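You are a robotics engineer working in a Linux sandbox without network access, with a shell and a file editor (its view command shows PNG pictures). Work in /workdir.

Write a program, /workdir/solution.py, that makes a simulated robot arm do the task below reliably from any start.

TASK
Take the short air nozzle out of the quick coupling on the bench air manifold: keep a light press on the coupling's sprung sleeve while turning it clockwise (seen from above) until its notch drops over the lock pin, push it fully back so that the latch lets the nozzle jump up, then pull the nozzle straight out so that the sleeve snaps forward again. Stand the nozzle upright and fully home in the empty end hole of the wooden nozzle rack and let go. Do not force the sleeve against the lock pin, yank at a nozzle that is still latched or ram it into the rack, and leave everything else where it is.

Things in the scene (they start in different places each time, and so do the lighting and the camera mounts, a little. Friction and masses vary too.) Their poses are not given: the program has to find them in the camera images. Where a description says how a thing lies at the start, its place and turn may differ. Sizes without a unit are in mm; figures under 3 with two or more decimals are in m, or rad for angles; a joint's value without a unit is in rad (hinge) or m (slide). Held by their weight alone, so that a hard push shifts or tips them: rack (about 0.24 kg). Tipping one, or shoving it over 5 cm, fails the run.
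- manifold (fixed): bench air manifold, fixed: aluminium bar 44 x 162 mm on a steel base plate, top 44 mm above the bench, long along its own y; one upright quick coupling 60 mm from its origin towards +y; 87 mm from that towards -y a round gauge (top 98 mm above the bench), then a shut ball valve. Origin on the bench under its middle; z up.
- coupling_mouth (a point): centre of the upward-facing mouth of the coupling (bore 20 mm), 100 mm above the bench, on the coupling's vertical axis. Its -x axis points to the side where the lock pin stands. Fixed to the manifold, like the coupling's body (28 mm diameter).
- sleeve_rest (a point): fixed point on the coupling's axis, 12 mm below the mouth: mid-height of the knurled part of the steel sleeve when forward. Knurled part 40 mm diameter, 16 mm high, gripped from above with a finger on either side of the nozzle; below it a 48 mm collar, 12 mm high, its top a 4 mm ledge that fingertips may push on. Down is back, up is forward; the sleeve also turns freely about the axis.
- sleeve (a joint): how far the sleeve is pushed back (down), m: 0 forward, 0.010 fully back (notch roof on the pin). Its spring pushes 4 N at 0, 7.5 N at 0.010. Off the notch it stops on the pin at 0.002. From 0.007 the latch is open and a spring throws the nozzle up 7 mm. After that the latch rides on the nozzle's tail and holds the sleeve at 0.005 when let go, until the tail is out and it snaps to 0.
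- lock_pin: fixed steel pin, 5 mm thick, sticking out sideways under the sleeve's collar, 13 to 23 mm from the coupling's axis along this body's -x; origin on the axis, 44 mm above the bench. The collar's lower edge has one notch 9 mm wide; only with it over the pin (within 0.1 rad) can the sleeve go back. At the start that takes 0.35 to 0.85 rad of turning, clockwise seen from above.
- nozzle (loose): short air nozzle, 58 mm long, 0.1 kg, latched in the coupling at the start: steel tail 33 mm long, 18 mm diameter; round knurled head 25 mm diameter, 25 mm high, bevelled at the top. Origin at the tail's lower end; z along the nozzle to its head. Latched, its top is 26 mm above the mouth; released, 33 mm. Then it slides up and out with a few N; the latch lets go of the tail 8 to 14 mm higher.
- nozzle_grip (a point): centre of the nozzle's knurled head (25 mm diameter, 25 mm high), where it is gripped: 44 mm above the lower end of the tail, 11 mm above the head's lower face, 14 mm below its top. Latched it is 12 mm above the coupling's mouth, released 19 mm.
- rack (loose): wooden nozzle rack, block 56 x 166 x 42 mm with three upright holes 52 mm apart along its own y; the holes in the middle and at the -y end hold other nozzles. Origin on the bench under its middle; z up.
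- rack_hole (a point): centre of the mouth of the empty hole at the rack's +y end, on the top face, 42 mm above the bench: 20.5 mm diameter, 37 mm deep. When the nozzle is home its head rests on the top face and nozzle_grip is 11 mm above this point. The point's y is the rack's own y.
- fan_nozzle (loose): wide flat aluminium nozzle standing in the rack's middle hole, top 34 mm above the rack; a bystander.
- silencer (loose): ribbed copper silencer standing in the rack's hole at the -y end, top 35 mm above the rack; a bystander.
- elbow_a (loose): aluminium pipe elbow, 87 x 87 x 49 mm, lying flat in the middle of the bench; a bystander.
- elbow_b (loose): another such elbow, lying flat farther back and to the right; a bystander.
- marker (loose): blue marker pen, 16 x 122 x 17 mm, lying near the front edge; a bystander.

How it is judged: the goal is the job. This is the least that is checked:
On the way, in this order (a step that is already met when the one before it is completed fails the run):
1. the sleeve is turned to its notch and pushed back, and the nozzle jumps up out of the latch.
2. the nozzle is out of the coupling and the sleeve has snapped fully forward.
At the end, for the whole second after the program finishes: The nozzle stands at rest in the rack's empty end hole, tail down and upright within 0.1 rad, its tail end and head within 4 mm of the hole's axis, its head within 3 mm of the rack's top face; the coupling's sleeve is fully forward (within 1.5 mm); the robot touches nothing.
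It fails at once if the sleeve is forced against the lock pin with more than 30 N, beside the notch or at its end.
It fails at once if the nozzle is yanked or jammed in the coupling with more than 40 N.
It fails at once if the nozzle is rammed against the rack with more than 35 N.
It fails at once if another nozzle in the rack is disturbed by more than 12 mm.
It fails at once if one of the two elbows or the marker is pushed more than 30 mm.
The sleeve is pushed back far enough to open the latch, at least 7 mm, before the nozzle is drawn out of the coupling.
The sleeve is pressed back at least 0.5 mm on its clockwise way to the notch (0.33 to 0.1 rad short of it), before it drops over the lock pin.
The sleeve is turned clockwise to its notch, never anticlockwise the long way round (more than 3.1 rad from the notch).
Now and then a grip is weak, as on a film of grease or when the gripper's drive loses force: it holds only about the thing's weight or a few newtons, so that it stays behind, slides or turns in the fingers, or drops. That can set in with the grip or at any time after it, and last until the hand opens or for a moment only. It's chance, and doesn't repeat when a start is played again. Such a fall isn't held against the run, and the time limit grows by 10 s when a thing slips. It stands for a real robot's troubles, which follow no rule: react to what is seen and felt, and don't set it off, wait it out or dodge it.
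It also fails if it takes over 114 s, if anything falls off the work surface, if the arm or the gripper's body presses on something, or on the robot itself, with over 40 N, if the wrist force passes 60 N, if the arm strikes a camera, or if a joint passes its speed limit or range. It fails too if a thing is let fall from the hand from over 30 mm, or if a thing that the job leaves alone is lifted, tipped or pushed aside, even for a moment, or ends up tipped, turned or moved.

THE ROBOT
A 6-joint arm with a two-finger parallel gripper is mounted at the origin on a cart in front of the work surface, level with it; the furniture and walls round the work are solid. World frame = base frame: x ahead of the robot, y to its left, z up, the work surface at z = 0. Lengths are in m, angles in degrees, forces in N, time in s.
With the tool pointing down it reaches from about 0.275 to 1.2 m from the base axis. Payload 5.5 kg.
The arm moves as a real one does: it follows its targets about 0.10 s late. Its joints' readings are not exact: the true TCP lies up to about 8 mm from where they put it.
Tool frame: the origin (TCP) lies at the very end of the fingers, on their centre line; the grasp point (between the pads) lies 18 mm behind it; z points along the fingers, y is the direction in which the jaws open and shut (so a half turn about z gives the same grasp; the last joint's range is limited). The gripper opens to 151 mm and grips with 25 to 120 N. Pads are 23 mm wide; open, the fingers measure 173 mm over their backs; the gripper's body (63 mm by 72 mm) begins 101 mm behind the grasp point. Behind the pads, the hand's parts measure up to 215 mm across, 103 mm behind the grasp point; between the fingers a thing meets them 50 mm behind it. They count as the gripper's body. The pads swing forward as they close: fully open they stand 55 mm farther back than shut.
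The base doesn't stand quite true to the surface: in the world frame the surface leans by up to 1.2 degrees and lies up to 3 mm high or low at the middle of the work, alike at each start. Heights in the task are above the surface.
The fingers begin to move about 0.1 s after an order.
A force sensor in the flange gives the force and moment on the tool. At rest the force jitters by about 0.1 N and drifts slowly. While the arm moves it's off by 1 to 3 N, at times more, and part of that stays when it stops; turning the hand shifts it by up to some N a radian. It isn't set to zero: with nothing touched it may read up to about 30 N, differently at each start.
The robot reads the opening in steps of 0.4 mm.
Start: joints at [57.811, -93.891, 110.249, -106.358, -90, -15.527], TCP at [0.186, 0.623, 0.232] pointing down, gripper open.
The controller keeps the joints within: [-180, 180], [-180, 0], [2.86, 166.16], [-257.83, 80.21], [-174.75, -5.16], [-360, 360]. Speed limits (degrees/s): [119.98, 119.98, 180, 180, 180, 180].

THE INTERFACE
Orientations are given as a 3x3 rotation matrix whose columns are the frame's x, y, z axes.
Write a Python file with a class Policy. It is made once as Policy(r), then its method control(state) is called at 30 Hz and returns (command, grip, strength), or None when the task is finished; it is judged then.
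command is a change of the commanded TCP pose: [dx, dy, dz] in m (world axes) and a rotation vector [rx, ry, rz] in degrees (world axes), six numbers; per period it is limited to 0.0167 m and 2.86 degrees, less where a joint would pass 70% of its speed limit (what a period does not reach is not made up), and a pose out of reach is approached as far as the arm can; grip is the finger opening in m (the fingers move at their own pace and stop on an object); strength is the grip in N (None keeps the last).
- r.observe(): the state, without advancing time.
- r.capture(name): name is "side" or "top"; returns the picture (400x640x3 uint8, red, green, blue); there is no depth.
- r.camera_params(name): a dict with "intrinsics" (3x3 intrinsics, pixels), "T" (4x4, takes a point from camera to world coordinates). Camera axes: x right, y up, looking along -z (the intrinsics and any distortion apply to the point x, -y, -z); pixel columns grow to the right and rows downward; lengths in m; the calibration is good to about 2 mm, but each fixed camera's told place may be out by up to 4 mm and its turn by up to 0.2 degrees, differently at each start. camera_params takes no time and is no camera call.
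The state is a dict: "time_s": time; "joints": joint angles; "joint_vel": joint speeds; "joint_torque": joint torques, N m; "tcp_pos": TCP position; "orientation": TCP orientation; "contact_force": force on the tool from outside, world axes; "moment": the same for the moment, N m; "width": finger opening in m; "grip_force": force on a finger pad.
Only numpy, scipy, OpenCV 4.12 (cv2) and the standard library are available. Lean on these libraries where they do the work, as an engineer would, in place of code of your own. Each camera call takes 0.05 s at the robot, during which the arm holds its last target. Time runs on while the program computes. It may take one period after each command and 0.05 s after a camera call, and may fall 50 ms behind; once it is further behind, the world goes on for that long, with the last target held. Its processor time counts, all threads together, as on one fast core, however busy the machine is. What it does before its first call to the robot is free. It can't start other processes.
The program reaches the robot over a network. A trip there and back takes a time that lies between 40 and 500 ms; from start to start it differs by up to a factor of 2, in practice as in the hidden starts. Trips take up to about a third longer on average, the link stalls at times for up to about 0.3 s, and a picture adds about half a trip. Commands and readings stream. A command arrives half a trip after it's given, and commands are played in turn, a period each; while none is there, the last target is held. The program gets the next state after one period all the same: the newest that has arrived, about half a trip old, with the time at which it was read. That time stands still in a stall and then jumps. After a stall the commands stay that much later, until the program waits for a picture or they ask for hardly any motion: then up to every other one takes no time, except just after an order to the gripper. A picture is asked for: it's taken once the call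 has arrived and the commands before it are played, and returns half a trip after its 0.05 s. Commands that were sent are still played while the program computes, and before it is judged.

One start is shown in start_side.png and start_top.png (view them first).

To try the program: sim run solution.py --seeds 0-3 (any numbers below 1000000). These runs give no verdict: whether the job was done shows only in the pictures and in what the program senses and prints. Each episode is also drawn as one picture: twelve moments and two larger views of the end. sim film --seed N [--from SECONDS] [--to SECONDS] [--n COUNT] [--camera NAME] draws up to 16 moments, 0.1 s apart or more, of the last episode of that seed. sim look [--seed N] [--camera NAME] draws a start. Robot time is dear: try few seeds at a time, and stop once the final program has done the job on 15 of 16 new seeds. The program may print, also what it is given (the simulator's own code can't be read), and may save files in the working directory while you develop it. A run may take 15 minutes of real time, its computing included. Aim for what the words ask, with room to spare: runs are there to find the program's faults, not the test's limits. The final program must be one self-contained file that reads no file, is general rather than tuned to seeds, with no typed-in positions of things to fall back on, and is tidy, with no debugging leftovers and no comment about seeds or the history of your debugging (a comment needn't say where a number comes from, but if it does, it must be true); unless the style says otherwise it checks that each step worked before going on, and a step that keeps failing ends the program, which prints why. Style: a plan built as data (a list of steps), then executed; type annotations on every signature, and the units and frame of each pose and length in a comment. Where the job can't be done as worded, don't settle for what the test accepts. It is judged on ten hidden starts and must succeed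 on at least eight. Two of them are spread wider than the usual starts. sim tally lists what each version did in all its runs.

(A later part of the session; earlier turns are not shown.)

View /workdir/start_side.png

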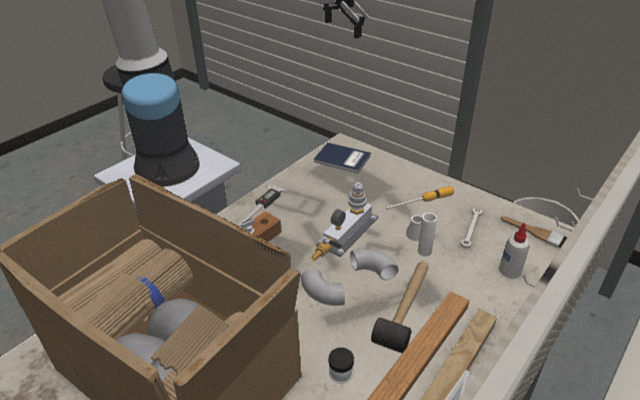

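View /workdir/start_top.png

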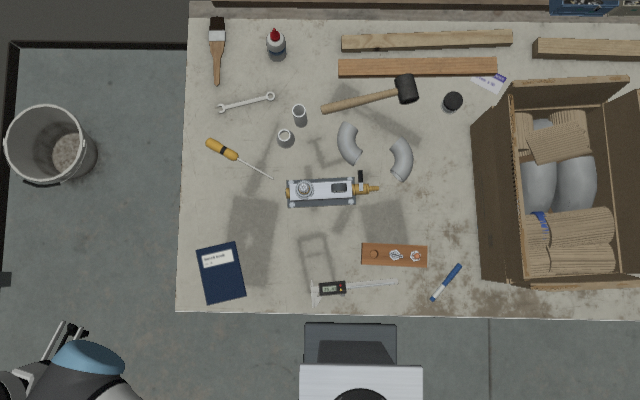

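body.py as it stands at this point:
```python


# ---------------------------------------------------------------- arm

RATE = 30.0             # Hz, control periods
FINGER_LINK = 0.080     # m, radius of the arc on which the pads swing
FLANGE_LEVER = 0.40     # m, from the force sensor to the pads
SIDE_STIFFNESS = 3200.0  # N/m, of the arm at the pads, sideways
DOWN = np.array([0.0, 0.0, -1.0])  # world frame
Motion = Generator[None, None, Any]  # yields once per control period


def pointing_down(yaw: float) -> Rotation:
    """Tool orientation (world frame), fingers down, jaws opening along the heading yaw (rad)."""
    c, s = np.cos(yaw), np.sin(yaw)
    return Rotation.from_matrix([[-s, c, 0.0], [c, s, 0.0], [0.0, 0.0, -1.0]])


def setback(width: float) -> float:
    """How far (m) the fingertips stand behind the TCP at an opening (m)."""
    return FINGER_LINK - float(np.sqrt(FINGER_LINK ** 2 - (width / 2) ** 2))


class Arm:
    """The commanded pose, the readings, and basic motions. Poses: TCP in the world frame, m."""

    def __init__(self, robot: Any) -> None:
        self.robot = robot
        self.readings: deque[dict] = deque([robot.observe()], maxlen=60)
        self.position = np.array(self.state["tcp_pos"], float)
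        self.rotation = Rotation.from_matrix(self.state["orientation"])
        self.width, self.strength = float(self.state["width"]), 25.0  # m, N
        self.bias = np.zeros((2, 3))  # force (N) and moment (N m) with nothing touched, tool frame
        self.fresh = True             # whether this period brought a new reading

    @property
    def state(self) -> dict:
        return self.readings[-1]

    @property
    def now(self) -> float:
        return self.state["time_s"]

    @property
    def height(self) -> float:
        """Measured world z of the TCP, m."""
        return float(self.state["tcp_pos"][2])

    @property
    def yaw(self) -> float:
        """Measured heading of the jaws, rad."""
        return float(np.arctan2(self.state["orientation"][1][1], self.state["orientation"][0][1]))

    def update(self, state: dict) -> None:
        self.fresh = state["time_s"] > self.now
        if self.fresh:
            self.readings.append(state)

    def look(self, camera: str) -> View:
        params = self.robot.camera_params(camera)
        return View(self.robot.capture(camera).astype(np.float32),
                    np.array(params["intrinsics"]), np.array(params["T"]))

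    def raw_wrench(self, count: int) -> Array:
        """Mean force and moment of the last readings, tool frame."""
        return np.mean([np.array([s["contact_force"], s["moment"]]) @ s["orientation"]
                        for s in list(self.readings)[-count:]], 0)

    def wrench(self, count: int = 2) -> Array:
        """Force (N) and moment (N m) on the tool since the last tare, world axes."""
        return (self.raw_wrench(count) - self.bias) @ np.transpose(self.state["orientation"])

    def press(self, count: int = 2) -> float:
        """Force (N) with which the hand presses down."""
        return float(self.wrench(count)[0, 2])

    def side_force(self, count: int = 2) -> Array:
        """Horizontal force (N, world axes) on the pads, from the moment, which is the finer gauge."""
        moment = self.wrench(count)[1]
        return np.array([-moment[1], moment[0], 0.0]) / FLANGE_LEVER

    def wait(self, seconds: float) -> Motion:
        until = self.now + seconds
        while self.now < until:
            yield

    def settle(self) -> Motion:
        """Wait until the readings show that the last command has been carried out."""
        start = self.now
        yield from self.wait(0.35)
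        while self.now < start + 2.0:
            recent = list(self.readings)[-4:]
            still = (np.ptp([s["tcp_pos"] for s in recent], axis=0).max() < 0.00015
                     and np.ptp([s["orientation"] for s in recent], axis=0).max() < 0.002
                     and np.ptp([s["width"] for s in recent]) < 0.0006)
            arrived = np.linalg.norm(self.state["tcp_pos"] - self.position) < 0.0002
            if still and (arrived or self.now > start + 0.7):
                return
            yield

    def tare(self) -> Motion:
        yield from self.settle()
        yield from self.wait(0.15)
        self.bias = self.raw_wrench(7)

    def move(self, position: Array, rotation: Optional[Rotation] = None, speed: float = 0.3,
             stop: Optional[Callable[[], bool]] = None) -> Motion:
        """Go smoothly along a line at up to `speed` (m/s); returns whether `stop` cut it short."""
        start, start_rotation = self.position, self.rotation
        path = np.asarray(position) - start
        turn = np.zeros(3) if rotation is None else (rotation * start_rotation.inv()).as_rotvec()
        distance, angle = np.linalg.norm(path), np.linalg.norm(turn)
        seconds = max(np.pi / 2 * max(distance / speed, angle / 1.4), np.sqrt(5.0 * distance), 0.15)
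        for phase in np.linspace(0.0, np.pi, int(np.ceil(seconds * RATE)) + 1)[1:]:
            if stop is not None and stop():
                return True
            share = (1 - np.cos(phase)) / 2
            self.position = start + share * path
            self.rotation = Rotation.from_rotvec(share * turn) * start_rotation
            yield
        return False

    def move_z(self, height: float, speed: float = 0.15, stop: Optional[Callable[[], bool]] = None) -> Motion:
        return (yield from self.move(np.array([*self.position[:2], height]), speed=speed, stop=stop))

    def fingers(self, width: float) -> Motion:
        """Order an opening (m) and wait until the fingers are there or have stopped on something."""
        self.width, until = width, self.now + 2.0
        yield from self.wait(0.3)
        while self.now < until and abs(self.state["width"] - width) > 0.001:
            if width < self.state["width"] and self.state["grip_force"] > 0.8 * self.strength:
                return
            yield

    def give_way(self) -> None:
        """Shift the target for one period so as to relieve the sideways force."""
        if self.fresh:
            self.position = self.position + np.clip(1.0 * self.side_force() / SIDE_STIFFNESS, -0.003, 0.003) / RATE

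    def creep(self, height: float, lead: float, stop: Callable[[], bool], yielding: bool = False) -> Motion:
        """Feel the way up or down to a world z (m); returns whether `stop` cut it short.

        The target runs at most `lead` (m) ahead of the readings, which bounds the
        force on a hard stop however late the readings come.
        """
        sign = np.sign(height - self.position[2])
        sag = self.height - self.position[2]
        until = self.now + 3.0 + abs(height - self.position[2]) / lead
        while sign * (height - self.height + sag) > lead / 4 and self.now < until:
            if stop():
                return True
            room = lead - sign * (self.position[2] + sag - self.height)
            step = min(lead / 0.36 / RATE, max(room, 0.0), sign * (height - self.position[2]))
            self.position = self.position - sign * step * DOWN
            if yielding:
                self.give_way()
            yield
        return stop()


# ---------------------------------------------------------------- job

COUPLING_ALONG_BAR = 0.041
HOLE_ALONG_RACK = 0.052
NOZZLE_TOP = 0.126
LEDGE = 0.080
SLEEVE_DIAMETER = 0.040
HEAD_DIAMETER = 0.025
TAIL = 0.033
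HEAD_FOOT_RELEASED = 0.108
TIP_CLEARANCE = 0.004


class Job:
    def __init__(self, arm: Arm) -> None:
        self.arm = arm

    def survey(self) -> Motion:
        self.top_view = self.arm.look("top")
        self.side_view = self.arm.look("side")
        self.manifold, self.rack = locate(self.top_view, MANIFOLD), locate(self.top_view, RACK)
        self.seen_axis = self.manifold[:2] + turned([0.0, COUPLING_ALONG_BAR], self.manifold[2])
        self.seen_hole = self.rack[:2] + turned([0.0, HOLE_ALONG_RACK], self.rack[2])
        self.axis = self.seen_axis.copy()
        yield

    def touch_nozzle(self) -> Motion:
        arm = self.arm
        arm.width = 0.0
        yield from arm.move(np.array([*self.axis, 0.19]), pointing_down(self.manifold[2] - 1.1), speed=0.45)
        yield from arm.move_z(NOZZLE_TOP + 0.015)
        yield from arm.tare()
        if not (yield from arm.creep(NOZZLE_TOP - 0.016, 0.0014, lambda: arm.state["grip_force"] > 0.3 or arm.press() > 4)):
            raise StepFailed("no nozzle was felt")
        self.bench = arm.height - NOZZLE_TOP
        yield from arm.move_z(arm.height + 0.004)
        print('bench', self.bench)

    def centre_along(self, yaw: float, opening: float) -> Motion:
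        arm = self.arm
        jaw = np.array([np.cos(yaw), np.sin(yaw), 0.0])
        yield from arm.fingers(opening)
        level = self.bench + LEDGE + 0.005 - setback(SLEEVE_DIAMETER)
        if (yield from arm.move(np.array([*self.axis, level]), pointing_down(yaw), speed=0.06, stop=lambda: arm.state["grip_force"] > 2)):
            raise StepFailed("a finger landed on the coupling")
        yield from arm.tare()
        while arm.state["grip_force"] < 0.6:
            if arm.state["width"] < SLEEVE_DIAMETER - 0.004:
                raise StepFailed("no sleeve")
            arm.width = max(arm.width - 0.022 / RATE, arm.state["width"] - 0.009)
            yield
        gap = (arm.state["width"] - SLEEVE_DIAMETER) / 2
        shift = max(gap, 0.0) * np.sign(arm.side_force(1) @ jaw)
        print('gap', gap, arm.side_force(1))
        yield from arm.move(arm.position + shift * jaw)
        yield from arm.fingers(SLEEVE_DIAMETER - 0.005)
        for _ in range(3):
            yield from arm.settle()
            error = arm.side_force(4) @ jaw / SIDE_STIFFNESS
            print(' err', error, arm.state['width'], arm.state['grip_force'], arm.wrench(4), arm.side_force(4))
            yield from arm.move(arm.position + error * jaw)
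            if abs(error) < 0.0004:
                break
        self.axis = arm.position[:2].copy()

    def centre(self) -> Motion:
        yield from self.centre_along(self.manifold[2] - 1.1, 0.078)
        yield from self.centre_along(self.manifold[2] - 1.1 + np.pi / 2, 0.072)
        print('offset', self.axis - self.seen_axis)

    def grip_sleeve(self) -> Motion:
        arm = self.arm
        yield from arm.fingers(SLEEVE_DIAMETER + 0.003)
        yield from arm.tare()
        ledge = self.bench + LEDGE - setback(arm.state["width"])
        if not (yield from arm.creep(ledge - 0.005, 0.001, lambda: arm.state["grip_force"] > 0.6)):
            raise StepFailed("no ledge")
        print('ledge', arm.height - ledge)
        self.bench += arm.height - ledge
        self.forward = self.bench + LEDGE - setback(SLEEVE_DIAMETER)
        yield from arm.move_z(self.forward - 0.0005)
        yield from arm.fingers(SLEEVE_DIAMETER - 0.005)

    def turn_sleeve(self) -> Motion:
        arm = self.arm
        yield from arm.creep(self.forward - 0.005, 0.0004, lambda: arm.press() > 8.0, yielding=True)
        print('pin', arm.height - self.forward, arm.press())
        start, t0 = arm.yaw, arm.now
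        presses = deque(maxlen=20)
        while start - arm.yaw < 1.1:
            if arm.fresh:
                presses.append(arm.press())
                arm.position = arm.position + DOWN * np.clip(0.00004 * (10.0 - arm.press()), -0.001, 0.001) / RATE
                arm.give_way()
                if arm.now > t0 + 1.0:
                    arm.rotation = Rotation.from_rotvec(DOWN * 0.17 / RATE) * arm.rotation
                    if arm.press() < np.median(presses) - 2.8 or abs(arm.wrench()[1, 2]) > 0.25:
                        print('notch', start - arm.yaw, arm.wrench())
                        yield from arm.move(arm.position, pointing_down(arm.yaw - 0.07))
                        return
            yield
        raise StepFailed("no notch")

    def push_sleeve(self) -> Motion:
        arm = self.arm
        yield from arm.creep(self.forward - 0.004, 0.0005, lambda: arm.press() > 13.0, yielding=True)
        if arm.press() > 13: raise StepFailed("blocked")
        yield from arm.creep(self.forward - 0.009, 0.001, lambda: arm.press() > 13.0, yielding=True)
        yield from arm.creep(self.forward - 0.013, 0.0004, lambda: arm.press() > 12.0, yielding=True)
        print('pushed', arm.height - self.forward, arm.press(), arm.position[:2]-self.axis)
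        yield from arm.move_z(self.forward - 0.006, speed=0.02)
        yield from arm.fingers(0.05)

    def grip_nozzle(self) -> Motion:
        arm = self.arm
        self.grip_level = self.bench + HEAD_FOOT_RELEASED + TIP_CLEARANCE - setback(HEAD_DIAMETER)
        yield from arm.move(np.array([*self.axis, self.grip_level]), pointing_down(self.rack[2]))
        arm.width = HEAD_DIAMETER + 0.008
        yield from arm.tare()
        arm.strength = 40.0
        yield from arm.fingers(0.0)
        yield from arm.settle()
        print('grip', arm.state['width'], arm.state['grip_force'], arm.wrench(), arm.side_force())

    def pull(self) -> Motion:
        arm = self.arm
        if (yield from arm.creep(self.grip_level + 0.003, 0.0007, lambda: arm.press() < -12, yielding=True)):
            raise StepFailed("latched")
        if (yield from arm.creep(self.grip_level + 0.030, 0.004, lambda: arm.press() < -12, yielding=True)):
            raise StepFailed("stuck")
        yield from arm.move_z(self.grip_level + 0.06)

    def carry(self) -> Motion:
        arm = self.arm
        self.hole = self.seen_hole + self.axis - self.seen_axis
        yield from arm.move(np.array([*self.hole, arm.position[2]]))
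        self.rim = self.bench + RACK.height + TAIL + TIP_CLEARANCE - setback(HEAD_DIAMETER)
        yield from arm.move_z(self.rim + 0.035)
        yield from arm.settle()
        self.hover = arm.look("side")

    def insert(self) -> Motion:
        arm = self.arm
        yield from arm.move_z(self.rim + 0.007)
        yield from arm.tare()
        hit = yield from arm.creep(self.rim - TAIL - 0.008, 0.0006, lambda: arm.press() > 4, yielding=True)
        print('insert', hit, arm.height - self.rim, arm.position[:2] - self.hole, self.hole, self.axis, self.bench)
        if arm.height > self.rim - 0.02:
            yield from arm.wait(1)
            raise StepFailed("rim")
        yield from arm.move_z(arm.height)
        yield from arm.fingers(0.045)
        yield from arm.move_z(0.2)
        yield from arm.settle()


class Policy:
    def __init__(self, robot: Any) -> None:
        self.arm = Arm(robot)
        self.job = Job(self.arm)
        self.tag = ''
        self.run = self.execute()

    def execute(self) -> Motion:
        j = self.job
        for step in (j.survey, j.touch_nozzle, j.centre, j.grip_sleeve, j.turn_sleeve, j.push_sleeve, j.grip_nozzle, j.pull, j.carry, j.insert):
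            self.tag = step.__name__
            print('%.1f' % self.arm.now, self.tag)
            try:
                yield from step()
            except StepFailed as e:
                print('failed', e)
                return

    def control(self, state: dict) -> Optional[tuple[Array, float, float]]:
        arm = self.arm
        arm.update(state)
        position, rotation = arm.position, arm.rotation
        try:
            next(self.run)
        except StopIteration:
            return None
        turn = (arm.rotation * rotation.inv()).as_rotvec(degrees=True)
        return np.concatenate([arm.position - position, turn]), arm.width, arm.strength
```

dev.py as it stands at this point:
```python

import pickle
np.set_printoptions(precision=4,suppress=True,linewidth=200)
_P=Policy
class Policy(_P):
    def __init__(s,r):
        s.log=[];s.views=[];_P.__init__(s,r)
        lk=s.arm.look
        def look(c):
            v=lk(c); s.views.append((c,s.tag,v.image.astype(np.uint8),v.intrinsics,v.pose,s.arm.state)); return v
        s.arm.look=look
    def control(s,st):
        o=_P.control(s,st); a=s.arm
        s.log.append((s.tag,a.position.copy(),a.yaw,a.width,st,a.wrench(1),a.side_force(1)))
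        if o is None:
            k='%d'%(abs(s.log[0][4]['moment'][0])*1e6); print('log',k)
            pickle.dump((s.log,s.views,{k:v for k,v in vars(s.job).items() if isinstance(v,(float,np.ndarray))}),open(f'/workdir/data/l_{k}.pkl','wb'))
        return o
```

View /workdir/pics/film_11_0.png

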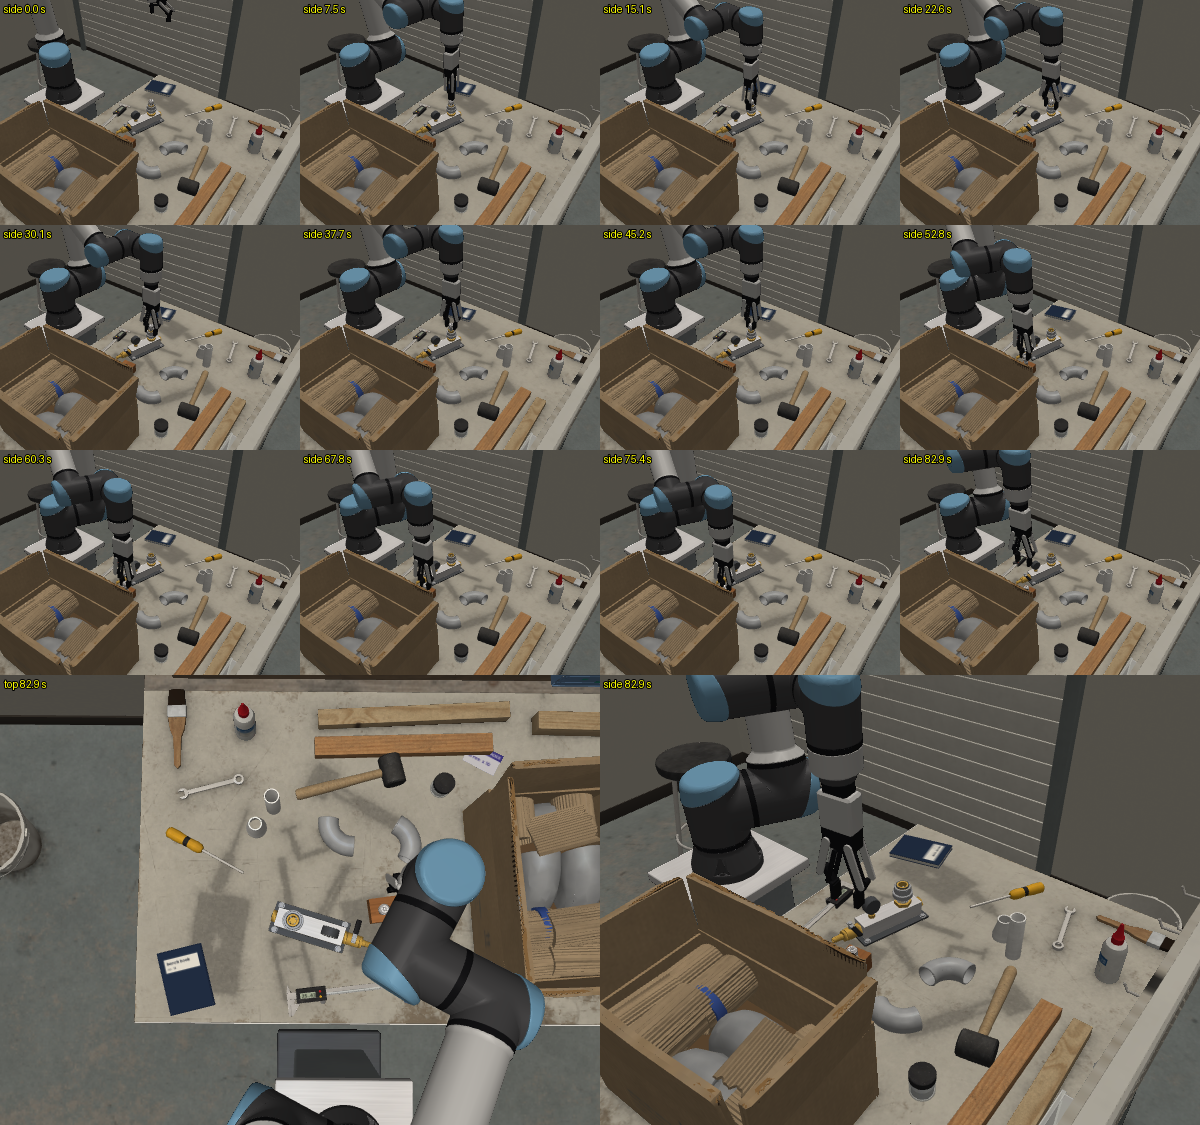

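```bash
cd /workdir; python3 - <<'E'
s=open('body.py').read()
a=s[:s.index('    def give_way(')]
a=a.replace("SIDE_STIFFNESS = 3200.0  # N/m, of the arm at the pads, sideways","SIDE_STIFFNESS = 6000.0  # N/m, sideways, of the arm with a fixed thing in its grip\nSAG_STIFFNESS = 10000.0  # N/m, vertical force per deflection that shows in the readings\nLOOP_DELAY = 0.36       # s, from a command to the reading of its effect, about")
a+='''    def give_way(self) -> None:
        """Shift the target for one period so as to relieve the sideways force."""
        if self.fresh:
            velocity = 1.5 * self.side_force() / SIDE_STIFFNESS  # m/s
            self.position = self.position + np.clip(velocity, -0.003, 0.003) / RATE

    def give_way_and_twist(self) -> None:
        """As give_way, and also turn the target so as to relieve the moment about the vertical."""
        self.give_way()
        if self.fresh:
            moment = self.wrench()[1, 2]  # N m
            rate = 0.6 * (moment - np.clip(moment, -0.03, 0.03))  # rad/s
            self.rotation = Rotation.from_rotvec([0.0, 0.0, np.clip(rate, -0.1, 0.1) / RATE]) * self.rotation

    def creep(self, height: float, lead: float, stop: Callable[[], bool],
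              comply: Optional[Callable[[], None]] = None) -> Motion:
        """Feel the way up or down to a world z (m); returns whether `stop` cut it short.

        The target runs at most `lead` (m) ahead of the readings, which bounds the
        force on a hard stop however late the readings come.
        """
        sign = np.sign(height - self.position[2])
        until = self.now + 3.0 + abs(height - self.position[2]) / lead
        while sign * (height - self.position[2]) > 1e-6:
            if stop():
                return True
            if self.now > until:
                raise StepFailed("the arm does not follow its target")
            room = lead - sign * (self.position[2] + self.press() / SAG_STIFFNESS - self.height)
            step = min(lead / LOOP_DELAY / RATE, max(room, 0.0), sign * (height - self.position[2]))
            self.position = self.position - sign * step * DOWN
            if comply is not None:
                comply()
            yield
        return False

    def heading(self, yaw: float) -> Rotation:
        """Fingers down, jaws along yaw (rad) or a half turn from it, whichever is nearer to world x."""
        return pointing_down((yaw + np.pi / 2) % np.pi - np.pi / 2)
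'''
a=a[:a.index('\n    def heading')]
open('arm.py','w').write(a)
E
cat > job.py <<'E'


# ---------------------------------------------------------------- job
# Lengths in m. Heights are above the bench; "level" means a world z of the TCP.

COUPLING_ALONG_BAR = 0.041  # manifold frame y, from the centre of the bar
HOLE_ALONG_RACK = 0.052     # rack frame y
NOZZLE_TOP = 0.126          # height while latched
NOZZLE_JUMP = 0.007
LEDGE = 0.080               # height of the sleeve's ledge while the sleeve is forward
SLEEVE_DIAMETER = 0.040
PIN_DEPTH, FULL_DEPTH = 0.002, 0.010  # sleeve travel: to the pin, and fully back
HEAD_DIAMETER, HEAD_LENGTH, TAIL_LENGTH = 0.025, 0.025, 0.033
TIP_CLEARANCE = 0.004       # fingertips above the head's lower face
MAX_SLIDE = 0.016           # how far the nozzle can slide out of the fingers and still be held
TURN_START = 0.47           # rad, jaw heading from the manifold's x at which the turn begins
TURN_PRESS = 10.0           # N, on the sleeve while it is turned
TURN_RATE = 0.17            # rad/s
SEARCH_OFFSETS = [turned([0.0018 * ring, 0.0], angle)  # m, world x and y, from the expected hole
                  for ring in range(1, 4) for angle in np.arange(6 * ring) * np.pi / (3 * ring)]


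class StillLatched(StepFailed):
    """The nozzle does not come out."""


class NozzleLost(StepFailed):
    """The nozzle is not in the fingers."""


def square_to(yaw: float) -> float:
    """The one of yaw (rad) and its half turn that is nearer to world x."""
    return (yaw + np.pi / 2) % np.pi - np.pi / 2


class Job:
    """What is known of the scene, and the actions that the plan is made of.

    "Seen" places are world x, y (m) by the top camera; "felt" ones are by the arm's readings.
    """

    def __init__(self, arm: Arm) -> None:
        self.arm = arm

    def touched(self) -> bool:
        """Whether the open or empty fingers have met something."""
        return self.arm.state["grip_force"] > 0.5 or self.arm.press() > 5.0

    def lost(self) -> bool:
        """Whether the fingers have closed further than the nozzle's head lets them."""
        return self.arm.state["width"] < HEAD_DIAMETER - 0.009

    def survey(self) -> Motion:
        """Find the coupling and the rack's empty hole."""
        self.first_top, self.first_side = self.arm.look("top"), self.arm.look("side")
        manifold, rack = locate(self.first_top, MANIFOLD), locate(self.first_top, RACK)
        self.seen_axis = manifold[:2] + turned([0.0, COUPLING_ALONG_BAR], manifold[2])
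        self.seen_hole = rack[:2] + turned([0.0, HOLE_ALONG_RACK], rack[2])
        self.axis = self.seen_axis  # felt, once the hand has been centred
        self.turn_yaw, self.rack_yaw = square_to(manifold[2]) + TURN_START, rack[2]  # rad
        yield

    def feel_nozzle_top(self, highest: float, lowest: float, lead: float) -> Motion:
        """World z (m) of the nozzle's top, felt for with shut fingers between two levels (m)."""
        arm = self.arm
        yield from arm.fingers(0.0)
        yield from arm.move(np.array([*self.axis, highest]), speed=0.15)
        yield from arm.tare()
        if not (yield from arm.creep(lowest, lead, self.touched)):
            raise NozzleLost("no nozzle was felt in the coupling")
        top = arm.height
        yield from arm.move_z(top + 0.004)
        return top

    def touch_nozzle(self) -> Motion:
        """Learn the height of the bench at the coupling from the sprung nozzle's top."""
        arm = self.arm
        arm.width = 0.0
        yield from arm.move_z(max(arm.position[2], 0.19))
        yield from arm.move(np.array([*self.axis, 0.19]), pointing_down(self.turn_yaw - np.pi / 2), speed=0.45)
        top = yield from self.feel_nozzle_top(NOZZLE_TOP + 0.017, NOZZLE_TOP - 0.017, 0.0014)
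        self.bench = top - NOZZLE_TOP  # m, world z by the arm's readings

    def centre_along(self, yaw: float, opening: float) -> Motion:
        """Centre the hand on the sleeve along one jaw heading (rad), closing from an opening (m)."""
        arm = self.arm
        jaw = np.array([np.cos(yaw), np.sin(yaw), 0.0])
        yield from arm.fingers(opening)
        level = self.bench + LEDGE + 0.004 - setback(SLEEVE_DIAMETER)
        if (yield from arm.move(np.array([*self.axis, level]), pointing_down(yaw), speed=0.06,
                                stop=lambda: arm.state["grip_force"] > 2.0)):
            yield from arm.move_z(self.bench + NOZZLE_TOP)
            raise StepFailed("a finger met the coupling on its way round the sleeve")
        yield from arm.tare()
        while arm.state["grip_force"] < 0.6:
            if arm.state["width"] < SLEEVE_DIAMETER - 0.004:
                raise StepFailed("the sleeve is not between the fingers")
            arm.width = max(arm.width - 0.025 / RATE, arm.state["width"] - 0.010)
            yield
        gap = max(arm.state["width"] - SLEEVE_DIAMETER, 0.0) / 2
        yield from arm.move(arm.position + gap * np.sign(arm.side_force(1) @ jaw) * jaw)
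        yield from arm.fingers(SLEEVE_DIAMETER - 0.006)
        for _ in range(4):
            yield from arm.settle()
            error = arm.side_force(4) @ jaw / SIDE_STIFFNESS
            yield from arm.move(arm.position + error * jaw)
            self.axis = arm.position[:2]
            if abs(error) < 0.0004:
                return
        raise StepFailed("the sideways force on the sleeve does not die down")

    def centre_across(self) -> Motion:
        yield from self.centre_along(self.turn_yaw - np.pi / 2, 0.080)

    def centre_in_line(self) -> Motion:
        yield from self.centre_along(self.turn_yaw, 0.076)

    def grip_sleeve(self) -> Motion:
        """Set the fingertips on the sleeve's ledge and close them on its knurled part."""
        arm = self.arm
        ledge = self.bench + LEDGE - setback(SLEEVE_DIAMETER)
        arm.strength = 25.0
        yield from arm.fingers(SLEEVE_DIAMETER + 0.003)
        yield from arm.move(np.array([*self.axis, ledge + 0.003]), pointing_down(self.turn_yaw), speed=0.06)
        yield from arm.tare()
        if not (yield from arm.creep(ledge - 0.009, 0.001, self.touched)):
            raise StepFailed("the sleeve's ledge was not felt")
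        self.ledge = arm.height  # level with the fingertips just on the ledge
        yield from arm.move_z(self.ledge)
        yield from arm.fingers(SLEEVE_DIAMETER - 0.006)
        if abs(arm.state["width"] - SLEEVE_DIAMETER) > 0.0045:
            raise StepFailed("the fingers did not close on the sleeve")

    def turn_sleeve(self) -> Motion:
        """Press the sleeve lightly on the pin and turn it clockwise until it gives."""
        arm = self.arm
        if not (yield from arm.creep(self.ledge - 0.006, 0.0005, lambda: arm.press() > 8.0, arm.give_way)):
            return  # the notch is over the pin already
        start_yaw, start_time = arm.yaw, arm.now + 1.0
        presses: deque[float] = deque(maxlen=40)
        while start_yaw - arm.yaw < 1.0:
            if arm.fresh:
                presses.append(arm.press())
                arm.position = arm.position + DOWN * 0.00004 * (TURN_PRESS - arm.press()) / RATE
                arm.give_way()
            if arm.fresh and arm.now > start_time:
                arm.rotation = Rotation.from_rotvec(DOWN * TURN_RATE / RATE) * arm.rotation
                # The press eases as the notch's near edge rolls off the round pin, short of its middle.
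                eased = arm.press(3) < np.median(presses) - 2.5
                at_far_edge = arm.wrench()[1, 2] > 0.35
                if eased or at_far_edge:
                    yield from arm.move(arm.position, pointing_down(arm.yaw + (0.08 if at_far_edge else -0.17)))
                    return
            yield
        raise StepFailed("the notch did not come; the sleeve may have slipped in the fingers")

    def push_sleeve(self) -> Motion:
        """Push the sleeve to its stop, ease it off again and let go."""
        arm = self.arm

        def blocked() -> bool:
            return arm.press() > 15.0

        for depth, lead in ((0.005, 0.0006), (0.009, 0.001), (0.014, 0.0005)):
            if (yield from arm.creep(self.ledge - depth, lead, blocked, arm.give_way_and_twist)):
                break
        depth = self.ledge - arm.height
        yield from arm.move_z(self.ledge - min(depth, 0.0065), speed=0.02)
        if depth < FULL_DEPTH - 0.002:
            raise StepFailed(f"the sleeve went back only {1000 * depth:.1f} mm")
        self.nozzle_top = self.bench + NOZZLE_TOP + NOZZLE_JUMP  # m, world z
        yield from arm.fingers(SLEEVE_DIAMETER + 0.008)

    def grip_nozzle(self) -> Motion:
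        """Grip the head, with the hand already turned as it will be at the rack."""
        arm = self.arm
        self.grip_level = self.nozzle_top - HEAD_LENGTH + TIP_CLEARANCE - setback(HEAD_DIAMETER)
        yield from arm.fingers(SLEEVE_DIAMETER + 0.008)
        yield from arm.move(np.array([*self.axis, self.grip_level]), pointing_down(square_to(self.rack_yaw)), speed=0.1)
        arm.width = HEAD_DIAMETER + 0.007
        yield from arm.tare()
        arm.strength = 40.0
        yield from arm.fingers(0.0)
        if self.lost():
            raise NozzleLost("the fingers closed on nothing")

    def pull_nozzle(self) -> Motion:
        """Draw the nozzle straight up, clear of everything on the bench."""
        arm = self.arm

        def trouble() -> bool:
            return arm.press() < -15.0 or self.lost()

        for lift, lead in ((0.004, 0.0008), (0.022, 0.003)):
            if (yield from arm.creep(self.grip_level + lift, lead, trouble, arm.give_way)):
                if self.lost():
                    raise NozzleLost("the nozzle stayed behind")
                yield from arm.move_z(arm.height - 0.001)
                raise StillLatched("the latch still holds the nozzle")
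        if arm.press(4) < -4.0:
            raise NozzleLost("the latch still drags, so the nozzle has slid in the fingers")
        yield from arm.move_z(self.bench + 0.172, stop=self.lost)
        yield from arm.wait(0.2)
        if self.lost():
            raise NozzleLost("the nozzle stayed behind")

    def refind_in_coupling(self) -> Motion:
        """After a slip, feel how high the nozzle has stayed in the coupling."""
        arm = self.arm
        latched = self.bench + NOZZLE_TOP
        yield from arm.fingers(SLEEVE_DIAMETER)
        yield from arm.move_z(max(arm.position[2], latched + 0.028))
        self.nozzle_top = yield from self.feel_nozzle_top(latched + 0.024, latched - 0.005, 0.0011)
        if self.nozzle_top < latched + 0.003:
            raise StillLatched("the nozzle has latched again")

    def carry_nozzle(self) -> Motion:
        """Bring the tail over the hole, high enough even if the nozzle has slid out somewhat."""
        arm = self.arm
        self.hole = self.seen_hole + self.axis - self.seen_axis  # felt
        self.rim = self.bench + RACK.height + TAIL_LENGTH + TIP_CLEARANCE - setback(HEAD_DIAMETER)  # level
        yield from arm.move(np.array([*self.hole, arm.position[2]]), stop=self.lost)
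        yield from arm.move_z(self.rim + MAX_SLIDE + 0.004, stop=self.lost)
        yield from arm.tare()
        if self.lost():
            raise NozzleLost("the nozzle fell on the way")

    def insert_nozzle(self) -> Motion:
        """Lower the nozzle until its head is home, tapping round for the hole if the tail lands beside it."""
        arm = self.arm
        for offset in SEARCH_OFFSETS:
            landed = yield from arm.creep(self.rim - TAIL_LENGTH - 0.014, 0.0011,
                                          lambda: arm.press() > 4.0 or self.lost(), arm.give_way)
            if self.lost() or not landed:
                raise NozzleLost("the nozzle left the fingers over the rack")
            if arm.height < self.rim - 0.012:
                yield from arm.move_z(arm.height)
                return
            yield from arm.move_z(arm.height + 0.0015)
            yield from arm.move(np.array([*self.hole + offset, arm.position[2]]))
            yield from arm.wait(0.3)
        raise StepFailed("the hole was not found")

    def let_go(self) -> Motion:
        arm = self.arm
        yield from arm.fingers(HEAD_DIAMETER + 0.015)
        if arm.state["width"] < HEAD_DIAMETER + 0.008:
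            raise StepFailed("the fingers did not open")
        yield from arm.move_z(self.bench + 0.17)
        yield from arm.settle()


@dataclass(frozen=True)
class Step:
    """An action, and where the plan goes on after it or after each kind of failure."""
    name: str
    action: Callable[[Job], Motion]
    then: Optional[str]  # None: the job is done
    on_failure: dict[type, str] = field(default_factory=dict)  # otherwise the step is repeated
    tries: int = 3


PLAN = [
    Step("survey", Job.survey, "touch nozzle"),
    Step("touch nozzle", Job.touch_nozzle, "centre across", tries=2),
    Step("centre across", Job.centre_across, "centre in line"),
    Step("centre in line", Job.centre_in_line, "grip sleeve"),
    Step("grip sleeve", Job.grip_sleeve, "turn sleeve"),
    Step("turn sleeve", Job.turn_sleeve, "push sleeve", {StepFailed: "grip sleeve"}),
    Step("push sleeve", Job.push_sleeve, "grip nozzle", {StepFailed: "grip sleeve"}),
    Step("grip nozzle", Job.grip_nozzle, "pull nozzle", {NozzleLost: "refind"}),
    Step("pull nozzle", Job.pull_nozzle, "carry nozzle", {NozzleLost: "refind", StillLatched: "grip sleeve"}),
    Step("carry nozzle", Job.carry_nozzle, "insert nozzle", tries=1),
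    Step("insert nozzle", Job.insert_nozzle, "let go", tries=1),
    Step("let go", Job.let_go, None),
    Step("refind", Job.refind_in_coupling, "grip nozzle", {StillLatched: "grip sleeve"}, tries=1),
]


class Policy:
    """Executes PLAN, one control period at a time."""

    def __init__(self, robot: Any) -> None:
        self.arm = Arm(robot)
        self.job = Job(self.arm)
        self.step = PLAN[0]
        self.run = self.execute()

    def execute(self) -> Motion:
        steps = {step.name: step for step in PLAN}
        failures = dict.fromkeys(steps, 0)
        while True:
            step = self.step
            try:
                yield from step.action(self.job)
                following = step.then
            except StepFailed as failure:
                failures[step.name] += 1
                print(f"{self.arm.now:.1f} s: '{step.name}' failed: {failure}")
                if failures[step.name] >= step.tries:
                    print(f"Giving up: '{step.name}' failed {step.tries} time(s).")
                    return
                following = step.on_failure.get(type(failure), step.name)
            if following is None:
                print(f"{self.arm.now:.1f} s: done")
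                return
            self.step = steps[following]

    def control(self, state: dict) -> Optional[tuple[Array, float, float]]:
        """The change of the TCP target (m and degrees, world axes), the opening (m) and the grip (N)."""
        arm = self.arm
        arm.update(state)
        position, rotation = arm.position, arm.rotation
        try:
            next(self.run)
        except StopIteration:
            return None
        turn = (arm.rotation * rotation.inv()).as_rotvec(degrees=True)
        return np.concatenate([arm.position - position, turn]), arm.width, arm.strength
E
cat > dev.py <<'E'

import pickle
np.set_printoptions(precision=4,suppress=True,linewidth=200)
_P=Policy
class Policy(_P):
    def __init__(s,r):
        s.log=[];s.views=[];_P.__init__(s,r);s.last=None;s.pk=0
        lk=s.arm.look
        def look(c):
            v=lk(c); s.views.append((c,s.step.name,v.image.astype(np.uint8),v.intrinsics,v.pose,s.arm.state)); return v
        s.arm.look=look
    def control(s,st):
        o=_P.control(s,st); a=s.arm
        s.log.append((s.step.name,a.position.copy(),a.yaw,a.width,st,a.wrench(1),a.side_force(1)))
        s.pk=max(s.pk,abs(a.press(1)))
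        if s.step.name!=s.last or o is None:
            print('  [%5.1f] end %-15s z-b %.1f yaw %.2f w %.1f peak %.1f Mz %.2f'%(a.now,s.last,1e3*(a.height-getattr(s.job,'bench',0)),a.yaw,1e3*st['width'],s.pk,a.wrench()[1,2])); s.last=s.step.name; s.pk=0
        if o is None:
            j=s.job
            k='%d'%(abs(s.log[0][4]['moment'][0])*1e6); print('log',k,'axis',j.axis,'off',1e3*(j.axis-j.seen_axis),'bench %.1f'%(1e3*j.bench),'hole',j.seen_hole)
            pickle.dump((s.log,s.views,{k:v for k,v in vars(s.job).items() if isinstance(v,(float,np.ndarray))}),open(f'/workdir/data/l_{k}.pkl','wb'))
        return o
E
cat > probe.py <<'E'

_lg=Job.let_go
def _probe(self):
    arm=self.arm; z=arm.position[2]
    yield from arm.move_z(z+.012); yield from arm.tare(); p0=arm.position.copy(); res=[]
    for d in ([1,0,0],[-1,0,0],[0,1,0],[0,-1,0]):
        d=np.array(d,float); t=arm.now
        while -arm.side_force()@d<.35 and arm.now<t+3:
            arm.position=arm.position+d*.0012/30; yield
        res.append((arm.state['tcp_pos'][:2]-self.hole)@abs(d[:2])*1e3)
        yield from arm.move(p0); yield from arm.wait(.4)
    print('walls',np.round(res,2),'err',round((res[0]+res[1])/2,2),round((res[2]+res[3])/2,2))
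    yield from arm.move_z(z+.002); yield from arm.creep(z-.002,.001,lambda:arm.press()>4); yield from arm.move_z(arm.height)
    yield from _lg(self)
import dataclasses
PLAN[:]=[dataclasses.replace(s,action=_probe) if s.name=='let go' else s for s in PLAN]
E
cat vis.py arm.py job.py dev.py probe.py > t.py; sim run t.py --seeds 1-6
```

```text
seed 1: ran (88.77 s, 1.15 s of it while the program computed)
  peaks (forces smoothed over 0.04 s; joint_speed as a share of its limit): {'wrist_N': 25.53, 'joint_speed': 0.47}
  printed:
      [  0.0] end None            z-b 232.0 yaw -0.29 w 150.7 peak 1.8 Mz -0.04
      [  1.9] end survey          z-b 232.0 yaw -0.29 w 150.7 peak 1.8 Mz -0.04
      [ 10.0] end touch nozzle    z-b 125.7 yaw -0.83 w -0.0 peak 5.2 Mz -0.01
      [ 15.8] end centre across   z-b 81.7 yaw -0.83 w 38.2 peak 5.2 Mz 0.00
      [ 21.9] end centre in line  z-b 81.5 yaw 0.74 w 38.2 peak 3.8 Mz -0.01
      [ 26.1] end grip sleeve     z-b 76.4 yaw 0.74 w 38.2 peak 3.9 Mz 0.00
      [ 31.4] end turn sleeve     z-b 74.6 yaw 0.40 w 38.2 peak 13.4 Mz 0.03
      [ 38.1] end push sleeve     z-b 70.0 yaw 0.26 w 47.8 peak 20.2 Mz 0.00
      [ 40.5] end grip nozzle     z-b 111.1 yaw -0.06 w 22.1 peak 2.8 Mz 0.00
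      [ 45.9] end pull nozzle     z-b 158.6 yaw -0.06 w 21.8 peak 6.3 Mz -0.00
      [ 48.9] end carry nozzle    z-b 97.9 yaw -0.06 w 21.8 peak 2.5 Mz 0.00
      [ 73.2] end insert nozzle   z-b 43.2 yaw -0.06 w 21.8 peak 14.0 Mz -0.02
    walls [3.34 0.9  3.78 0.94] err 2.12 2.36
    87.2 s: done
      [ 87.2] end let go          z-b 170.0 yaw -0.06 w 40.0 peak 25.2 Mz 0.01
    log 40011 axis [ 0.559  -0.0317] off [ 6.672  -8.8692] bench 6.9 hole [0.5179 0.2377]
seed 2: ran (81.57 s, 1.07 s of it while the program computed)
  peaks (forces smoothed over 0.04 s; joint_speed as a share of its limit): {'wrist_N': 22.67, 'joint_speed': 0.44}
  printed:
      [  0.0] end None            z-b 232.0 yaw -0.29 w 150.7 peak 6.2 Mz -0.02
      [  1.8] end survey          z-b 232.0 yaw -0.29 w 150.7 peak 6.1 Mz -0.03
      [  9.1] end touch nozzle    z-b 125.7 yaw -1.34 w 0.0 peak 8.3 Mz 0.01
      [ 15.0] end centre across   z-b 81.7 yaw -1.34 w 38.2 peak 4.4 Mz -0.01
      [ 22.0] end centre in line  z-b 81.6 yaw 0.23 w 38.2 peak 3.8 Mz -0.01
      [ 25.8] end grip sleeve     z-b 76.7 yaw 0.23 w 38.2 peak 3.9 Mz 0.01
      [ 32.2] end turn sleeve     z-b 75.0 yaw -0.34 w 38.2 peak 13.9 Mz 0.01
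      [ 38.5] end push sleeve     z-b 70.1 yaw -0.48 w 47.8 peak 19.7 Mz -0.01
      [ 40.7] end grip nozzle     z-b 111.2 yaw -0.27 w 21.8 peak 4.8 Mz -0.01
      [ 45.8] end pull nozzle     z-b 164.1 yaw -0.27 w 21.8 peak 8.0 Mz -0.01
      [ 48.9] end carry nozzle    z-b 97.9 yaw -0.27 w 21.8 peak 2.1 Mz 0.00
      [ 66.7] end insert nozzle   z-b 47.7 yaw -0.27 w 21.8 peak 13.9 Mz 0.03
    walls [ 0.73 -1.68 -0.38 -3.31] err -0.48 -1.85
    80.0 s: done
      [ 80.0] end let go          z-b 170.0 yaw -0.27 w 40.0 peak 21.7 Mz -0.00
    log 47077 axis [0.5216 0.2315] off [ 1.6099 -3.5406] bench 5.2 hole [ 0.6239 -0.0504]
seed 3: ran (49.71 s, 0.97 s of it while the program computed)
  peaks (forces smoothed over 0.04 s; joint_speed as a share of its limit): {'wrist_N': 23.93, 'joint_speed': 0.54}
  printed:
      [  0.0] end None            z-b 232.0 yaw -0.29 w 150.7 peak 0.7 Mz -0.01
      [  1.8] end survey          z-b 232.0 yaw -0.29 w 150.7 peak 0.6 Mz -0.01
      [ 10.1] end touch nozzle    z-b 125.7 yaw -1.05 w 0.0 peak 3.9 Mz -0.00
      [ 16.9] end centre across   z-b 81.5 yaw -1.05 w 38.2 peak 4.9 Mz -0.00
      [ 24.1] end centre in line  z-b 81.7 yaw 0.52 w 38.2 peak 5.9 Mz 0.01
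      [ 28.3] end grip sleeve     z-b 76.5 yaw 0.52 w 38.2 peak 3.8 Mz 0.02
      [ 31.6] end turn sleeve     z-b 75.1 yaw 0.48 w 38.2 peak 13.8 Mz 0.10
    32.5 s: 'push sleeve' failed: the sleeve went back only 1.5 mm
      [ 32.5] end push sleeve     z-b 74.6 yaw 0.35 w 38.2 peak 18.8 Mz -0.04
      [ 37.1] end grip sleeve     z-b 75.5 yaw 0.52 w 38.6 peak 22.1 Mz -0.00
      [ 39.4] end turn sleeve     z-b 75.2 yaw 0.49 w 38.6 peak 14.5 Mz 0.10
    40.2 s: 'push sleeve' failed: the sleeve went back only 0.4 mm
      [ 40.2] end push sleeve     z-b 74.7 yaw 0.36 w 38.6 peak 19.5 Mz -0.05
      [ 44.9] end grip sleeve     z-b 75.4 yaw 0.52 w 38.6 peak 24.0 Mz 0.01
      [ 47.3] end turn sleeve     z-b 75.2 yaw 0.48 w 38.6 peak 14.0 Mz 0.10
    48.1 s: 'push sleeve' failed: the sleeve went back only 0.4 mm
    Giving up: 'push sleeve' failed 3 time(s).
      [ 48.1] end push sleeve     z-b 74.7 yaw 0.36 w 38.6 peak 19.5 Mz -0.06
    log 718 axis [0.4393 0.0015] off [ 3.5196 -0.7216] bench 5.6 hole [0.5396 0.2741]
seed 4: ran (111.72 s, 1.2 s of it while the program computed)
  peaks (forces smoothed over 0.04 s; joint_speed as a share of its limit): {'wrist_N': 29.38, 'joint_speed': 0.44}
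  printed:
      [  0.0] end None            z-b 232.0 yaw -0.29 w 150.7 peak 1.6 Mz -0.05
      [  1.9] end survey          z-b 232.0 yaw -0.29 w 150.7 peak 1.4 Mz -0.06
      [  9.5] end touch nozzle    z-b 125.7 yaw -1.36 w 0.0 peak 4.5 Mz 0.00
      [ 15.2] end centre across   z-b 81.6 yaw -1.36 w 38.2 peak 5.2 Mz -0.01
      [ 21.2] end centre in line  z-b 81.7 yaw 0.21 w 38.2 peak 3.4 Mz -0.00
      [ 25.2] end grip sleeve     z-b 76.7 yaw 0.21 w 38.2 peak 3.7 Mz -0.00
      [ 33.4] end turn sleeve     z-b 75.0 yaw -0.62 w 38.2 peak 12.9 Mz 0.01
      [ 41.3] end push sleeve     z-b 70.3 yaw -0.76 w 47.8 peak 20.9 Mz -0.02
      [ 43.5] end grip nozzle     z-b 111.1 yaw -0.20 w 22.5 peak 3.1 Mz 0.00
    48.3 s: 'pull nozzle' failed: the nozzle stayed behind
      [ 48.3] end pull nozzle     z-b 132.2 yaw -0.20 w 0.0 peak 8.2 Mz -0.00
      [ 58.2] end refind          z-b 131.5 yaw -0.20 w 0.0 peak 3.9 Mz -0.00
      [ 60.6] end grip nozzle     z-b 109.9 yaw -0.20 w 22.1 peak 6.7 Mz -0.00
      [ 65.8] end pull nozzle     z-b 157.1 yaw -0.20 w 21.8 peak 7.8 Mz 0.01
      [ 69.0] end carry nozzle    z-b 97.9 yaw -0.20 w 21.8 peak 3.6 Mz -0.00
      [ 97.1] end insert nozzle   z-b 44.8 yaw -0.20 w 21.8 peak 15.7 Mz 0.03
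    walls [ 0.61 -0.89 -1.72 -4.57] err -0.14 -3.15
    110.1 s: done
      [110.1] end let go          z-b 170.0 yaw -0.20 w 40.0 peak 28.2 Mz -0.00
    log 2236 axis [0.6    0.3229] off [ 7.7696 -4.9038] bench 5.5 hole [0.4793 0.0436]
seed 5: ran (81.44 s, 0.98 s of it while the program computed)
  peaks (forces smoothed over 0.04 s; joint_speed as a share of its limit): {'wrist_N': 24.59, 'joint_speed': 0.49}
  printed:
      [  0.0] end None            z-b 232.0 yaw -0.29 w 150.7 peak 1.0 Mz 0.20
      [  1.6] end survey          z-b 232.0 yaw -0.29 w 150.7 peak 1.2 Mz 0.20
      [  9.2] end touch nozzle    z-b 125.6 yaw -1.23 w -0.0 peak 3.9 Mz -0.01
      [ 15.3] end centre across   z-b 81.5 yaw -1.23 w 38.2 peak 5.2 Mz 0.01
      [ 21.3] end centre in line  z-b 81.7 yaw 0.34 w 38.2 peak 4.3 Mz 0.00
      [ 24.9] end grip sleeve     z-b 76.6 yaw 0.34 w 38.2 peak 4.4 Mz 0.03
      [ 30.0] end turn sleeve     z-b 74.9 yaw -0.05 w 38.2 peak 12.3 Mz 0.11
      [ 35.6] end push sleeve     z-b 70.0 yaw -0.12 w 47.5 peak 19.3 Mz 0.07
      [ 37.8] end grip nozzle     z-b 111.1 yaw -0.28 w 22.1 peak 3.3 Mz 0.00
      [ 42.5] end pull nozzle     z-b 165.7 yaw -0.28 w 21.8 peak 8.0 Mz 0.00
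      [ 45.2] end carry nozzle    z-b 97.9 yaw -0.28 w 21.8 peak 1.8 Mz 0.00
      [ 66.9] end insert nozzle   z-b 43.1 yaw -0.28 w 21.8 peak 17.2 Mz -0.01
    walls [3.05 0.42 3.92 1.3 ] err 1.74 2.61
    79.9 s: done
      [ 79.9] end let go          z-b 170.0 yaw -0.28 w 40.0 peak 23.4 Mz -0.01
    log 299610 axis [ 0.5425 -0.0727] off [ 3.5956 -6.2377] bench 7.0 hole [0.4866 0.1802]
seed 6: ran (91.63 s, 1.04 s of it while the program computed)
  peaks (forces smoothed over 0.04 s; joint_speed as a share of its limit): {'wrist_N': 24.86, 'joint_speed': 0.44}
  printed:
      [  0.0] end None            z-b 232.0 yaw -0.29 w 150.7 peak 0.6 Mz 0.06
      [  1.9] end survey          z-b 232.0 yaw -0.29 w 150.7 peak 0.4 Mz 0.06
      [  9.5] end touch nozzle    z-b 125.7 yaw -1.17 w 0.0 peak 3.9 Mz 0.02
      [ 16.2] end centre across   z-b 81.5 yaw -1.17 w 38.2 peak 5.1 Mz 0.03
      [ 22.9] end centre in line  z-b 81.9 yaw 0.40 w 37.8 peak 4.2 Mz -0.01
      [ 26.9] end grip sleeve     z-b 76.6 yaw 0.40 w 38.2 peak 4.1 Mz 0.02
      [ 31.6] end turn sleeve     z-b 74.9 yaw 0.12 w 38.2 peak 13.3 Mz -0.04
      [ 37.6] end push sleeve     z-b 70.1 yaw -0.04 w 47.5 peak 20.3 Mz -0.07
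      [ 39.9] end grip nozzle     z-b 111.1 yaw -0.10 w 22.5 peak 4.5 Mz -0.00
      [ 45.2] end pull nozzle     z-b 161.5 yaw -0.10 w 21.8 peak 8.4 Mz 0.02
      [ 48.0] end carry nozzle    z-b 97.9 yaw -0.10 w 21.8 peak 1.8 Mz -0.00
      [ 76.3] end insert nozzle   z-b 47.1 yaw -0.10 w 21.8 peak 15.5 Mz 0.03
    walls [-0.1  -2.62 -0.92 -3.8 ] err -1.36 -2.36
    90.0 s: done
      [ 90.0] end let go          z-b 170.0 yaw -0.10 w 40.0 peak 23.4 Mz -0.01
    log 155303 axis [0.4837 0.1917] off [ 6.1173 -2.2817] bench 5.0 hole [ 0.5529 -0.0442]
seed 1 drawn, picture: /workdir/pics/film_17_1.png
seed 2 drawn, picture: /workdir/pics/film_17_2.png
seed 3 drawn, picture: /workdir/pics/film_17_3.png
seed 4 drawn, picture: /workdir/pics/film_17_4.png
seed 5 drawn, picture: /workdir/pics/film_17_5.png
seed 6 drawn, picture: /workdir/pics/film_17_6.png
6 run
```

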